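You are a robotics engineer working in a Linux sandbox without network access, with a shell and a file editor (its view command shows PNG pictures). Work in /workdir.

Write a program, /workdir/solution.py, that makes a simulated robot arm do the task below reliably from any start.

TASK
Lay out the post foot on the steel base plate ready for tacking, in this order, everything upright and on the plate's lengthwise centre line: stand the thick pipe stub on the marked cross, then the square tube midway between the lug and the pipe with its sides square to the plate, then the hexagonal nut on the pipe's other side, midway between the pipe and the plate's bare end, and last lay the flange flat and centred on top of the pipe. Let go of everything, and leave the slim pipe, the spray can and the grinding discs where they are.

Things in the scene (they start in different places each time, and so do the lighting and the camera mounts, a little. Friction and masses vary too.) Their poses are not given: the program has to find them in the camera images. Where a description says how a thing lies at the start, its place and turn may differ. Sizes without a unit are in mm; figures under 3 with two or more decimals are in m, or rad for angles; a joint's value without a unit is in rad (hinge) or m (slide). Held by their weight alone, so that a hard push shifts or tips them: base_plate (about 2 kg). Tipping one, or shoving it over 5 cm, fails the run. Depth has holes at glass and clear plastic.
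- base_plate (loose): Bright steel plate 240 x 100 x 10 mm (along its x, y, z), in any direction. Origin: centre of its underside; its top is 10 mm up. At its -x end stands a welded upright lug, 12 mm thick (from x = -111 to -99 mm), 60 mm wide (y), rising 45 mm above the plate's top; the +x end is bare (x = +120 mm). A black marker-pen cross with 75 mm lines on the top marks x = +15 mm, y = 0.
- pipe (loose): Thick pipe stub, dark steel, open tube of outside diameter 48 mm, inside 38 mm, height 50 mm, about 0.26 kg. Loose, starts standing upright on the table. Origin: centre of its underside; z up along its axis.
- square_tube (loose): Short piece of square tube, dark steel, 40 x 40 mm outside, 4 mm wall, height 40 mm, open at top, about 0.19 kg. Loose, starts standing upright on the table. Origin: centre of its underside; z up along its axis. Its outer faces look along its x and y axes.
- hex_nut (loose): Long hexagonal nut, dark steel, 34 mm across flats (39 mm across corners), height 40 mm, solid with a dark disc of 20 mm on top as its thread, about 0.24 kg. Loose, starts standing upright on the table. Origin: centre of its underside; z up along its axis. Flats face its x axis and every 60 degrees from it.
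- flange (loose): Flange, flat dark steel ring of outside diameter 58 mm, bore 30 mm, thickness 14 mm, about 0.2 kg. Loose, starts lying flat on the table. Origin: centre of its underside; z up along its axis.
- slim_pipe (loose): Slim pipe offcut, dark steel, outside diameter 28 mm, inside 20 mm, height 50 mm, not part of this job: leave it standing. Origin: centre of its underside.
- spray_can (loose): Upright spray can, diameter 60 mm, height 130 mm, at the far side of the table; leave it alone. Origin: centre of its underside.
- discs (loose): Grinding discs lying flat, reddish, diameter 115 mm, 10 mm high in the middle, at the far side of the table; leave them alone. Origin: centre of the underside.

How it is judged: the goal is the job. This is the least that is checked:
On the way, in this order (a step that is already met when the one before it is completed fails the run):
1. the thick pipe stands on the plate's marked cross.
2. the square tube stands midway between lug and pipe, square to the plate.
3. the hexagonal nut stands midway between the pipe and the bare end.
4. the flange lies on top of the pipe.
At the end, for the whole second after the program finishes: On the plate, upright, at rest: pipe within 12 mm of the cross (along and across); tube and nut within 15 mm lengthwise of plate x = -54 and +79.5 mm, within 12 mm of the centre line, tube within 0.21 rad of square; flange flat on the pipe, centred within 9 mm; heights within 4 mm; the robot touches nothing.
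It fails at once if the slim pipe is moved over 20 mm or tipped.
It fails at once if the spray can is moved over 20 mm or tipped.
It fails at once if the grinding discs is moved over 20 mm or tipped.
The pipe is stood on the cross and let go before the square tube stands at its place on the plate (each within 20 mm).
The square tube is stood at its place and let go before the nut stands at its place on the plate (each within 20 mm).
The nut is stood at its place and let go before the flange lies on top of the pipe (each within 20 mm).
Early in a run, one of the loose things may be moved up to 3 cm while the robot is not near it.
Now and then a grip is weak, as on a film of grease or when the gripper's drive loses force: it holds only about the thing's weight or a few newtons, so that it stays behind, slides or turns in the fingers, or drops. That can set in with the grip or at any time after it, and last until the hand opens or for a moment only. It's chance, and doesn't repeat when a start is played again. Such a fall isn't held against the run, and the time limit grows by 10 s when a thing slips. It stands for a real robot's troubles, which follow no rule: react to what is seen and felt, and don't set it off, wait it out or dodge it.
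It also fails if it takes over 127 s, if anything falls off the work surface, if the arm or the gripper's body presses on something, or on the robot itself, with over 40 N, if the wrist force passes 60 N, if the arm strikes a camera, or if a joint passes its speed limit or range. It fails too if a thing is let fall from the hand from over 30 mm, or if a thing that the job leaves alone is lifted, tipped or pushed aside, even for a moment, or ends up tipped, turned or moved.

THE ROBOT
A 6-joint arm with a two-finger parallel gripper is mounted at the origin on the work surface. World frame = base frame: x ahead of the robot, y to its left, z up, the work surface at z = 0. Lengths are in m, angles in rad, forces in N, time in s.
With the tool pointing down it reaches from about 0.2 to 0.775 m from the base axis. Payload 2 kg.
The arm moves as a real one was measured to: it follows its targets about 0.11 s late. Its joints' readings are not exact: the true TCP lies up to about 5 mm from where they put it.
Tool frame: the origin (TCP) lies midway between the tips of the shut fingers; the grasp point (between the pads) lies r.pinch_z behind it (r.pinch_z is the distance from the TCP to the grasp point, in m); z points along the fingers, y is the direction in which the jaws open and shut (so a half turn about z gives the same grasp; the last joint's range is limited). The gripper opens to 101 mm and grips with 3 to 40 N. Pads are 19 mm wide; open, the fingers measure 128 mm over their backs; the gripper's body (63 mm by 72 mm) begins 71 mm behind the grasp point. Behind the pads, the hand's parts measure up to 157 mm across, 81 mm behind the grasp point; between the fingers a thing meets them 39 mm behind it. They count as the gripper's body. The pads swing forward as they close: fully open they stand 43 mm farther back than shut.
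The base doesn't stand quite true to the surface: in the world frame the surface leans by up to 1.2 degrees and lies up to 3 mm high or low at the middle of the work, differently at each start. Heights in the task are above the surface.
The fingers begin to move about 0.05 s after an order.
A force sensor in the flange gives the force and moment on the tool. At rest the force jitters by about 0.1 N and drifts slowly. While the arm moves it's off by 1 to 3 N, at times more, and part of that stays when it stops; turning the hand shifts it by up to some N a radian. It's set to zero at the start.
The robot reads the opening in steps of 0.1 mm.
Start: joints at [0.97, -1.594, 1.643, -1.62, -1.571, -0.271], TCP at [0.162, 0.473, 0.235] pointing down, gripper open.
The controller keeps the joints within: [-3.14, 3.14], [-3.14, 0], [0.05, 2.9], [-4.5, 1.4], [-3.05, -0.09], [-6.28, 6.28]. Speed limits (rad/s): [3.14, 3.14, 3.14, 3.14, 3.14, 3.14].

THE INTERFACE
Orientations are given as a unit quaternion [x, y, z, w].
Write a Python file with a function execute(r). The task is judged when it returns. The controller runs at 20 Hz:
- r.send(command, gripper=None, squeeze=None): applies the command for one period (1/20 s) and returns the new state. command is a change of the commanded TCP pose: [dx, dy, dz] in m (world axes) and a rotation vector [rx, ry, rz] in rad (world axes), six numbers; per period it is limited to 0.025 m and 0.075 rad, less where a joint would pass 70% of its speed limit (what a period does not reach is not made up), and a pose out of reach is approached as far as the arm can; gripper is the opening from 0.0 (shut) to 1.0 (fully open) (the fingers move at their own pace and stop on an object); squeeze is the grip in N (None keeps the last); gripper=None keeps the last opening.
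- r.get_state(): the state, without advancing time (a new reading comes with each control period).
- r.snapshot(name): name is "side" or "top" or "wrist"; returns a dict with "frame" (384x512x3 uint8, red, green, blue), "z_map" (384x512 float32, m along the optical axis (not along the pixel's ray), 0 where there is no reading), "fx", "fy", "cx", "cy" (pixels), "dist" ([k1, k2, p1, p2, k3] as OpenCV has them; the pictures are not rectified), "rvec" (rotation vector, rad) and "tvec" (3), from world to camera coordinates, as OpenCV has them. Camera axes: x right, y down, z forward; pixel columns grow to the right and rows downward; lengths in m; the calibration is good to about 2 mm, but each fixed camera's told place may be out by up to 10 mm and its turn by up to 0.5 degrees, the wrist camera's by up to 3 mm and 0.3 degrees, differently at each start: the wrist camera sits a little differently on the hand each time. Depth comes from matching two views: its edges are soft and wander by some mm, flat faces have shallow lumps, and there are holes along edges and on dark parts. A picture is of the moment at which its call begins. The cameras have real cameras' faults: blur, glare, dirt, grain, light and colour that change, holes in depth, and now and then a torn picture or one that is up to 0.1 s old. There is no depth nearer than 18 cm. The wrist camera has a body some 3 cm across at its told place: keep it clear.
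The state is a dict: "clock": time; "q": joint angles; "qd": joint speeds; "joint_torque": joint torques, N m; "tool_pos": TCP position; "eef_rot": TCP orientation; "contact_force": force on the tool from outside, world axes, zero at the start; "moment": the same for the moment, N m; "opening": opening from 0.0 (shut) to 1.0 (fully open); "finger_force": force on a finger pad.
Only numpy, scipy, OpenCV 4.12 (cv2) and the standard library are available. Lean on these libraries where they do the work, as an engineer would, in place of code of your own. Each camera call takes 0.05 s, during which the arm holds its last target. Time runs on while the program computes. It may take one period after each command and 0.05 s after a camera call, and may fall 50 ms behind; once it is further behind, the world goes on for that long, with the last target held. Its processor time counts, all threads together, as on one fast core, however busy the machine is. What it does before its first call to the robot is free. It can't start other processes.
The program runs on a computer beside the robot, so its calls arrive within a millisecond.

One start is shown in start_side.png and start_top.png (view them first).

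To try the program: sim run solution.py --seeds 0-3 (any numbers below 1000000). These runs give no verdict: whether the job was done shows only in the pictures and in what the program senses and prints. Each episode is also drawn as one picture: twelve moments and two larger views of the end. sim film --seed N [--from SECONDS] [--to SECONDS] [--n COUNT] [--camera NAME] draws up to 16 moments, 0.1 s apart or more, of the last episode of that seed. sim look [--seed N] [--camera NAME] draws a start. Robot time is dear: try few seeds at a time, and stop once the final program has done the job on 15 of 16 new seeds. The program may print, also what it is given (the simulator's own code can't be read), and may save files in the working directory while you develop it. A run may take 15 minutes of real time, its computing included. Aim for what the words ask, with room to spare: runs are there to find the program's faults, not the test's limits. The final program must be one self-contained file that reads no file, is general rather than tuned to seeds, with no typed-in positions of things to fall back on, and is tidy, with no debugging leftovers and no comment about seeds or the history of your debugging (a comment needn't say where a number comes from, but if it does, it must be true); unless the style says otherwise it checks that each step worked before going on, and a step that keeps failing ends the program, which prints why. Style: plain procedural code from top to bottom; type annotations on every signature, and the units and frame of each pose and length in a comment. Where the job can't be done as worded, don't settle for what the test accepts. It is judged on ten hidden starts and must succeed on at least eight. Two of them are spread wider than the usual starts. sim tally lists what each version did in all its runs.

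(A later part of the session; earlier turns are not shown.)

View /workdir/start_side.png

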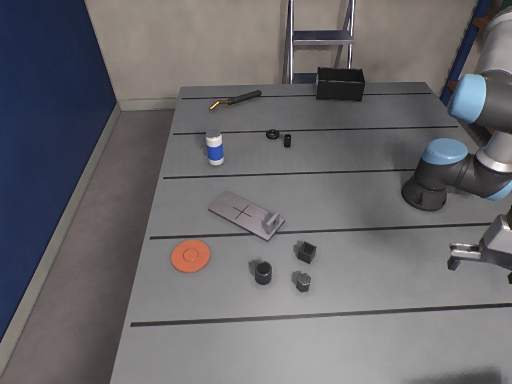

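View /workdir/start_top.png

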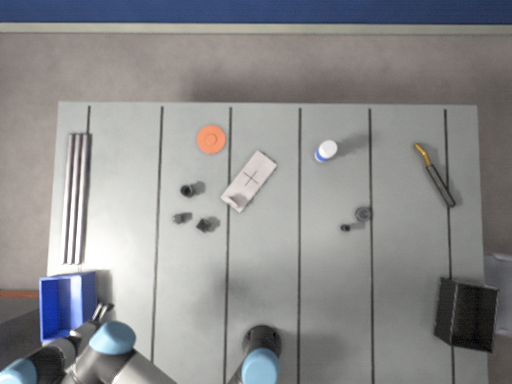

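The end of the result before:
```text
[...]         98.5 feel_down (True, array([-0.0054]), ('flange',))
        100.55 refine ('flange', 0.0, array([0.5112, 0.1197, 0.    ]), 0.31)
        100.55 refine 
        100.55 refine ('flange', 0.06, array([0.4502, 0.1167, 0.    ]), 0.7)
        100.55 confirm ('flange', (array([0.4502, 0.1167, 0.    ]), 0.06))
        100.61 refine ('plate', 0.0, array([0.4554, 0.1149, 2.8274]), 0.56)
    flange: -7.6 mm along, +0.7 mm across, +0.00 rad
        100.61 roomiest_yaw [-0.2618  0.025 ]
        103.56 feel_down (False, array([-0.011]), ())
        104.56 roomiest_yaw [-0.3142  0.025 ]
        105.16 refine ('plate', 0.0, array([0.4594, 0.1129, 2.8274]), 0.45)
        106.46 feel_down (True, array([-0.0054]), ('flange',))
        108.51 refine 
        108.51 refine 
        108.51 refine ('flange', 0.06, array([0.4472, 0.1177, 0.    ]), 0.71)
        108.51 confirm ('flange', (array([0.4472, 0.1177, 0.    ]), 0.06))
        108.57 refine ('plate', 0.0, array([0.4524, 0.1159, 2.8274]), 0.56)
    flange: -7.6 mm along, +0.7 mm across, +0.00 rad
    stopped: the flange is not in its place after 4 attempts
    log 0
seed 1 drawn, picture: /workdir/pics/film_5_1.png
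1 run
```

View /workdir/pics/film_5_1.png

```bash
cd /workdir; cat > show.py <<'E'
import sys
from viz import *
sh,log=pickle.load(open(f'd/r{sys.argv[1]}.pkl','rb'))
sh=[p for p in sh if p['tag']=='wrist' and float(sys.argv[2])<=p['state']['clock']<=float(sys.argv[3])][:12]
T=[]
for p in sh:
    a,b=pair2(p,-0.005,0.08); a=np.clip(a*(110/a.mean()),0,255).astype(np.uint8)
    t=np.vstack([a[:280,64:448],b[:280,64:448]]).copy(); cv2.putText(t,f"{p['state']['clock']:.1f}",(5,20),0,0.7,(0,255,0),2);T.append(t)
while len(T)%4:T.append(T[0]*0)
cv2.imwrite('m.png',np.vstack([np.hstack(T[i:i+4]) for i in range(0,len(T),4)]))
E
cat > lg.py <<'E'
import sys,pickle,numpy as np
sh,log=pickle.load(open(f'd/r{sys.argv[1]}.pkl','rb'))
np.set_printoptions(precision=1,suppress=True)
for a,b in zip(sys.argv[2::2],sys.argv[3::2]):
  print()
  for l in log:
    if float(a)<=l['clock']<=float(b): print(f"{l['clock']:.2f}",l['tool_pos']*1000,l['contact_force'],f"w={l['opening']*101:.1f} ff={l['finger_force']:.1f}")
E
python3 show.py 0 22 85; python3 lg.py 0 24.9 25.6 32.2 36.8 42.6 43.6 76.6 77.8
```

View /workdir/m.png

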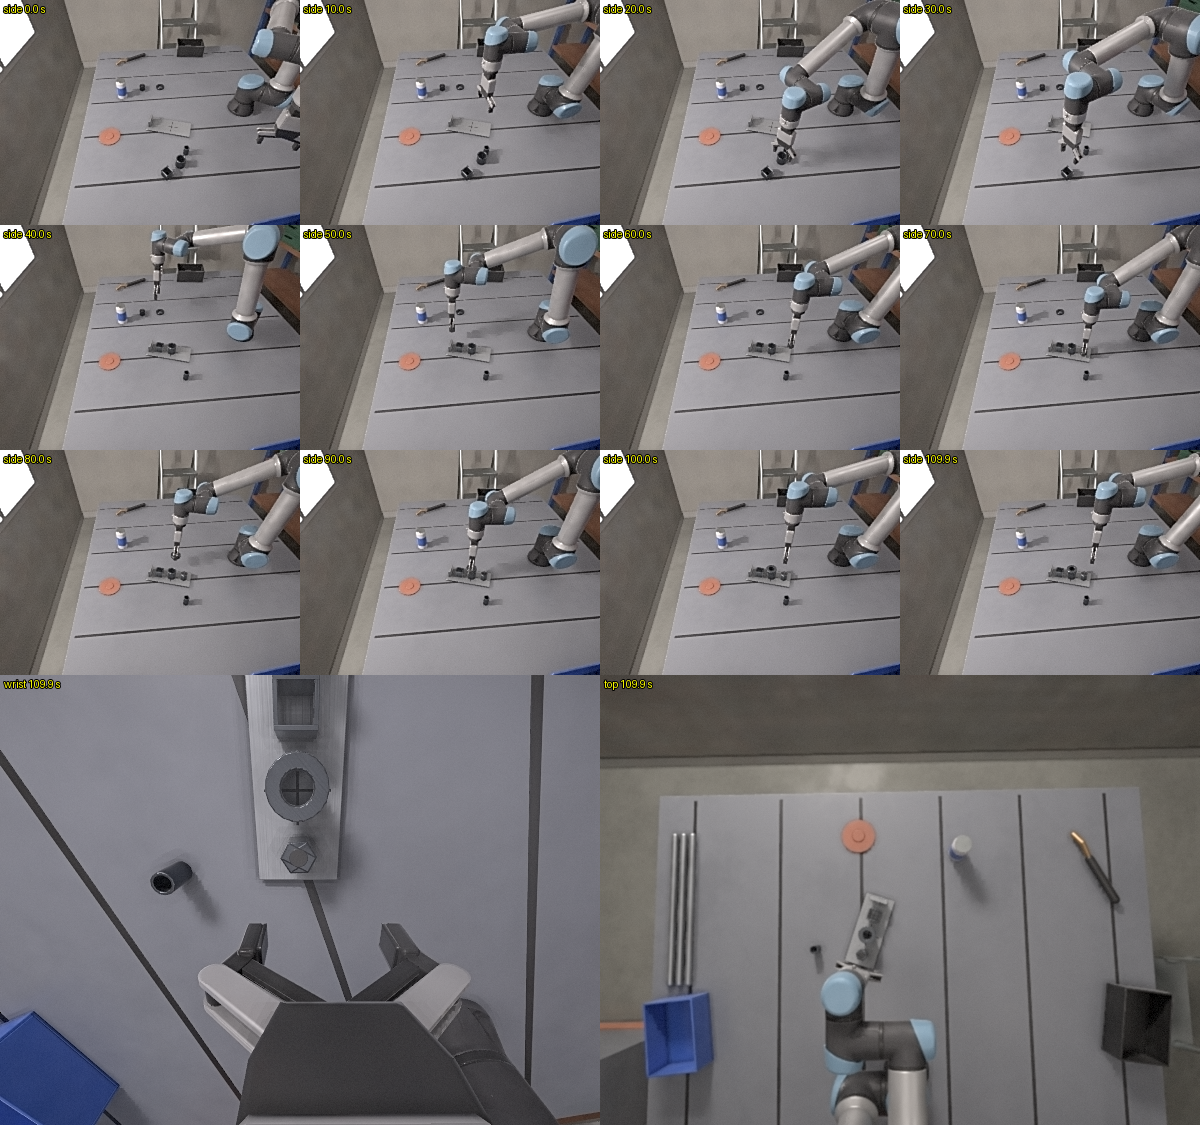

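```text

24.93 [446.1 118.6  22.6] [-2.4 -0.7 -2.7] w=47.6 ff=25.2
24.98 [446.1 118.6  22. ] [-2.3 -1.  -3.2] w=47.6 ff=25.2
25.02 [446.1 118.6  21.4] [-1.9 -0.8 -2.3] w=47.6 ff=25.2
25.07 [446.2 118.6  20.8] [-2.  -0.7 -2.2] w=47.6 ff=25.2
25.12 [446.1 118.6  20.2] [-1.9 -0.4 -2.2] w=47.6 ff=25.2
25.18 [446.3 118.6  19.8] [-3.7 -0.5 11.1] w=47.6 ff=26.4
25.23 [446.8 118.7  19.7] [-5.3 -0.3 15.7] w=47.6 ff=26.9
25.27 [446.7 118.7  19.9] [-2.3  0.1  5.1] w=47.6 ff=25.9
25.32 [446.4 118.6  19.9] [-2.1 -0.3  0.9] w=52.8 ff=0.0
25.38 [446.4 118.6  19.9] [-2.7 -0.2  0.5] w=59.0 ff=0.0
25.43 [446.4 118.6  20. ] [-2.7 -0.2  1. ] w=65.4 ff=0.0
25.48 [446.4 118.6  20. ] [-2.3 -0.1  0.6] w=69.7 ff=0.0
25.52 [446.4 118.6  20. ] [-2.3 -0.2  0.5] w=70.0 ff=0.0
25.57 [446.3 118.6  20. ] [-2.4 -0.3  0.4] w=70.0 ff=0.0

32.24 [512.3 401.9  46. ] [-3.7 -1.9 -1.5] w=39.7 ff=24.9
32.29 [512.4 401.9  55.5] [-3.1 -0.8 -1. ] w=39.7 ff=25.0
32.34 [512.5 402.   64.1] [-4.1 -0.2 -0.6] w=39.7 ff=25.0
32.39 [512.6 402.   70.9] [-2.7 -0.5 -2. ] w=39.7 ff=25.0
32.44 [512.7 402.   75.5] [-3.3 -0.1 -0.5] w=39.7 ff=25.0
32.49 [513.  402.   77.7] [-4.5 -0.1 -1.4] w=39.7 ff=25.0
32.54 [514.2 402.   78.5] [-4.4 -0.8 -1.6] w=39.7 ff=25.0
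32.59 [516.8 401.9  78.7] [-4.5 -1.2 -2.4] w=39.7 ff=25.0
32.64 [520.7 401.7  78.7] [-3.3 -0.8 -2.5] w=39.7 ff=25.0
32.69 [526.  401.3  78.8] [-5.2 -0.8 -1.6] w=39.7 ff=24.9
32.74 [532.3 400.5  78.9] [-4.4 -1.3 -1.2] w=39.7 ff=25.0
32.79 [539.4 399.   78.9] [-4.3  0.4 -1.1] w=39.7 ff=24.9
32.84 [547.  396.9  78.9] [-4.1 -0.4 -0.5] w=39.7 ff=24.9
32.89 [554.7 393.8  78.9] [-3.9  0.8 -0.7] w=39.7 ff=24.9
32.94 [562.4 389.7  78.8] [-3.9  0.8  0.2] w=39.7 ff=24.9
32.99 [569.7 384.4  78.9] [-6.   0.9 -0.9] w=39.7 ff=24.9
33.04 [576.4 378.   78.9] [-5.7  1.7 -0.8] w=39.7 ff=24.9
33.09 [582.3 370.2  78.8] [-5.1 -1.4 -2.7] w=39.7 ff=24.9
33.14 [587.1 361.3  78.8] [-4.9  0.7 -1.5] w=39.7 ff=24.9
33.19 [590.8 351.2  78.8] [-4.1  0.1 -1.7] w=39.7 ff=24.9
33.24 [593.2 339.9  78.9] [-3.8 -0.5  0.6] w=39.7 ff=24.9
33.29 [594.3 327.7  78.9] [-3.1 -0.2 -1.2] w=39.7 ff=24.9
33.34 [594.  314.7  79. ] [-5.3 -0.3 -1.3] w=39.7 ff=24.9
33.39 [592.5 301.1  79.1] [-4.8 -0.2 -3.8] w=39.7 ff=17.3
33.44 [589.7 287.   79.2] [-5.   0.2 -0.3] w=39.8 ff=11.6
33.49 [585.8 272.6  79.3] [-5.9  0.9 -3.7] w=39.1 ff=33.9
33.54 [580.9 258.1  79.3] [-6.9  1.4 -1.6] w=39.1 ff=34.5
33.59 [575.2 243.8  79.4] [-7.1  1.3 -1.7] w=39.1 ff=34.5
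33.64 [569.  229.6  79.5] [-4.9  0.6  0.3] w=39.1 ff=34.5
33.69 [562.4 215.9  79.5] [-5.3  2.6  0.6] w=39.1 ff=34.5
33.74 [555.7 202.8  79.6] [-8.   1.1 -2.1] w=39.1 ff=34.5
33.79 [549.  190.2  79.7] [-6.7 -0.2 -1.5] w=39.1 ff=34.5
33.84 [542.5 178.4  79.7] [-6.9  1.  -0.7] w=39.1 ff=34.5
33.89 [536.4 167.3  79.7] [-7.6 -0.3 -1.3] w=39.1 ff=34.5
33.94 [530.9 157.   79.8] [-7.9 -0.1 -2. ] w=39.1 ff=34.5
33.99 [525.9 147.6  79.8] [-7.1 -1.  -0.4] w=39.1 ff=34.5
34.04 [521.7 139.   79.8] [-8.9 -0.3 -2.8] w=39.1 ff=34.5
34.09 [518.3 131.2  79.8] [-8.5  0.8 -1.5] w=39.1 ff=34.5
34.14 [515.5 124.3  79.8] [-7.8  0.7 -2. ] w=39.1 ff=34.5
34.19 [513.4 118.2  79.8] [-9.2  0.2 -2. ] w=39.1 ff=34.5
34.24 [511.9 112.8  79.8] [-8.8  0.7 -0.9] w=39.1 ff=34.5
34.29 [510.9 108.3  79.9] [-8.7  0.3 -1.6] w=39.1 ff=34.5
34.34 [510.2 104.6  79.9] [-8.3  0.5 -1.8] w=39.1 ff=34.5
34.39 [509.9 101.6  79.9] [-9.1  1.4 -1.6] w=39.1 ff=34.5
34.44 [509.8  99.5  79.9] [-7.9  1.2 -1.3] w=39.1 ff=34.5
34.49 [509.7  98.2  79.9] [-8.1  1.1 -1.5] w=39.1 ff=34.5
34.54 [509.7  97.6  79.9] [-7.9  2.  -1.2] w=39.1 ff=34.5
34.59 [509.6  97.3  79.8] [-8.2  1.8 -1. ] w=39.1 ff=34.5
34.64 [509.6  97.2  79.8] [-7.9  2.  -0.9] w=39.1 ff=34.5
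34.69 [509.6  97.2  79.8] [-8.2  2.  -1. ] w=39.1 ff=34.5
34.74 [509.6  97.2  79.8] [-8.2  2.2 -1.1] w=39.1 ff=34.5
34.79 [509.6  97.2  79.8] [-8.2  1.9 -1.1] w=39.1 ff=34.5
34.94 [509.6  97.2  79.8] [-8.2  1.8 -1.1] w=39.1 ff=34.5
34.99 [509.6  97.2  79.8] [-8.2  1.7 -1. ] w=39.1 ff=34.5
35.04 [509.7  97.2  79.9] [-8.1  2.  -1.2] w=39.1 ff=34.5
35.09 [509.7  97.2  79.8] [-8.3  2.  -1. ] w=39.1 ff=34.5
35.14 [509.7  97.2  79.8] [-8.1  2.1 -1.1] w=39.1 ff=34.5
35.19 [509.7  97.2  79.8] [-8.3  2.2 -1.1] w=39.1 ff=34.5
35.24 [509.8  97.2  79.9] [-8.4  2.1 -0.9] w=39.1 ff=34.5
35.29 [509.8  97.2  79.8] [-8.4  2.1 -0.9] w=39.1 ff=34.5
35.34 [509.8  97.2  79.4] [-8.3  1.8 -0.8] w=39.1 ff=34.5
35.39 [509.9  97.2  78.3] [-8.3  2.1 -1.3] w=39.1 ff=34.5
35.44 [509.8  97.2  76.3] [-8.2  2.  -0.1] w=39.1 ff=34.5
35.49 [509.9  97.2  73.5] [-7.8  1.4 -0.5] w=39.1 ff=34.5
35.54 [509.8  97.2  70.3] [-7.4  1.6 -1.4] w=39.1 ff=34.5
35.59 [509.8  97.2  66.8] [-8.6  1.1 -1.4] w=39.1 ff=34.5
35.64 [509.8  97.2  63.4] [-7.5  1.5 -0.6] w=39.1 ff=34.5
35.69 [509.8  97.2  59.9] [-7.5  1.6 -0. ] w=39.1 ff=34.5
35.74 [509.8  97.2  56.4] [-8.4  1.2 -1.2] w=39.1 ff=34.5
35.79 [509.8  97.2  52.9] [-8.4  1.3 -0.6] w=39.1 ff=34.5
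35.84 [509.8  97.2  49.4] [-8.1  2.6 -1.5] w=39.1 ff=34.5
35.89 [509.8  97.2  45.9] [-8.8  0.7 -0.8] w=39.1 ff=34.5
35.94 [509.8  97.2  42.4] [-8.   1.7  0.1] w=39.1 ff=34.5
35.99 [509.8  97.2  38.9] [-9.   1.1 -0.3] w=39.1 ff=34.5
36.04 [509.8  97.2  35.4] [-8.6  1.5 -0.8] w=39.1 ff=34.5
36.09 [509.8  97.2  31.9] [-8.9  2.1 -2.8] w=39.1 ff=34.5
36.14 [509.7  97.2  28.6] [-8.2  1.5 -1.1] w=39.1 ff=34.5
36.19 [509.7  97.2  25.9] [-16.8   4.3  32.2] w=39.2 ff=35.0
36.24 [511.4  97.   25.7] [-14.1   2.9  39.8] w=39.2 ff=33.5
36.29 [511.4  97.   26.1] [-5.7  1.9 10.3] w=39.2 ff=30.2
36.34 [510.3  97.2  25.9] [-8.3  1.2 -0.3] w=44.2 ff=0.0
36.39 [509.9  97.2  26. ] [-7.8  1.   0.3] w=50.6 ff=0.0
36.44 [509.9  97.2  26. ] [-8.3  1.1  0.4] w=57.0 ff=0.0
36.49 [509.9  97.2  26.1] [-7.9  1.2  0.1] w=61.7 ff=0.0
36.54 [509.9  97.2  26.1] [-8.1  1.4  0. ] w=61.9 ff=0.0
36.59 [509.9  97.2  26.1] [-7.9  1.1 -0.6] w=62.0 ff=0.0
36.64 [509.9  97.2  26.1] [-7.6  1.1 -0.4] w=62.0 ff=0.0
36.69 [509.8  97.2  26.1] [-7.7  0.8 -0.2] w=62.0 ff=0.0
36.74 [509.7  97.2  26.8] [-7.8  1.2 -0.9] w=62.0 ff=0.0
36.79 [509.6  97.2  29.1] [-8.4  1.1 -2.6] w=62.0 ff=0.0

42.62 [ 588.8 -249.4    6.6] [-9.   2.7  0.2] w=56.0 ff=0.0
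42.67 [ 588.8 -249.4    5.5] [-8.8  2.5  0.1] w=56.0 ff=0.0
42.72 [ 588.8 -249.4    5. ] [-8.7  2.1  0. ] w=56.0 ff=0.0
42.77 [ 588.8 -249.4    4.7] [-9.1  1.5 -0.5] w=56.0 ff=0.0
42.82 [ 588.8 -249.4    4.7] [-9.   1.5 -0.5] w=51.0 ff=0.0
42.87 [ 588.9 -249.4    4.7] [-9.3  1.4 -0.8] w=44.6 ff=0.0
42.92 [ 588.9 -249.5    4.7] [-8.3  8.5 12. ] w=38.5 ff=11.3
42.97 [ 589.1 -249.6    5. ] [-8.5  1.8  2.6] w=38.0 ff=23.7
43.02 [ 589.1 -249.6    5. ] [-8.7  2.3  3.6] w=38.0 ff=23.8
43.07 [ 589.1 -249.6    5. ] [-8.6  2.   3.3] w=38.0 ff=23.8
43.12 [ 589.  -249.6    5. ] [-8.8  1.9 -0.8] w=38.2 ff=16.7
43.17 [ 588.8 -249.4    5.4] [-9.   2.6 -1.3] w=38.5 ff=11.5
43.22 [ 588.6 -249.3    7.7] [-9.8  2.8 -1.7] w=35.8 ff=0.5
43.27 [ 588.5 -249.2   12.3] [-8.1  2.4 -2.2] w=33.8 ff=11.1
43.32 [ 588.6 -249.2   19.1] [-8.6  2.5 -2.4] w=33.7 ff=10.1
43.37 [ 588.7 -249.2   27.6] [-8.3  1.3 -0.1] w=33.5 ff=10.0
43.42 [ 588.8 -249.4   37.1] [-9.5 -0.2  0.1] w=29.1 ff=0.0
43.47 [ 589.  -249.5   46.7] [-8.9  2.3  0.9] w=24.2 ff=0.0
43.52 [ 589.4 -249.8   53.3] [-9.4  2.4  1.8] w=29.2 ff=0.0
43.57 [ 589.3 -249.7   56.1] [-9.   2.1  0.4] w=35.6 ff=0.0

76.62 [ 464.7 -259.1  -18.6] [-7.4  1.1  0.2] w=80.0 ff=0.0
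76.67 [ 464.7 -259.1  -19.2] [-7.2  0.7  0.5] w=80.0 ff=0.0
76.72 [ 464.7 -259.1  -19.8] [-7.1  1.1  0.2] w=80.0 ff=0.0
76.78 [ 464.7 -259.1  -20.4] [-7.4  1.1  0.1] w=80.0 ff=0.0
76.83 [ 464.7 -259.1  -21. ] [-7.5  1.2  0.6] w=80.0 ff=0.0
76.88 [ 464.7 -259.1  -21.6] [-7.6  0.7  1. ] w=80.0 ff=0.1
76.92 [ 464.7 -259.2  -21.9] [-13.3   7.6  18.2] w=80.1 ff=8.6
76.97 [ 464.7 -259.2  -22.1] [-16.8  10.5  26.1] w=80.2 ff=12.6
77.03 [ 464.7 -259.2  -21.9] [-11.8   5.3  10.3] w=80.1 ff=4.6
77.08 [ 464.7 -259.1  -21.3] [-8.1  1.3 -0.2] w=80.0 ff=0.0
77.12 [ 464.6 -259.   -19.6] [-7.9  0.9 -0.5] w=80.0 ff=0.0
77.17 [ 464.6 -259.   -16.7] [-7.7  1.  -0.1] w=80.0 ff=0.0
77.22 [ 464.7 -259.1  -13.3] [-7.5  2.   0.9] w=80.0 ff=0.0
77.28 [ 464.8 -259.2  -10.7] [-8.5  0.6  0.5] w=80.0 ff=0.0
77.33 [ 464.8 -259.3   -9.2] [-7.9  1.6  0.4] w=80.0 ff=0.0
77.38 [ 464.8 -259.2   -8.6] [-7.9  2.   0.4] w=80.0 ff=0.0
77.42 [ 464.7 -259.2   -8.4] [-8.1  1.7 -0.4] w=74.9 ff=0.0
77.47 [ 464.7 -259.2   -8.4] [-7.9  1.3 -0.1] w=68.7 ff=0.0
77.53 [ 464.7 -259.2   -8.4] [-8.2  1.4 -0. ] w=62.3 ff=0.0
77.58 [ 464.9 -259.3   -8.1] [-9.3  2.1 12.1] w=57.8 ff=22.9
77.62 [ 465.  -259.4   -7.9] [-9.3  1.7  7.1] w=57.7 ff=23.9
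77.67 [ 465.  -259.4   -7.9] [-9.3  1.4  6.9] w=57.7 ff=23.9
77.72 [ 465.  -259.4   -7.9] [-8.3  0.7  4.5] w=57.7 ff=24.5
77.78 [ 464.7 -259.1   -7.4] [-8.7  1.1 -4.5] w=57.6 ff=27.2
```

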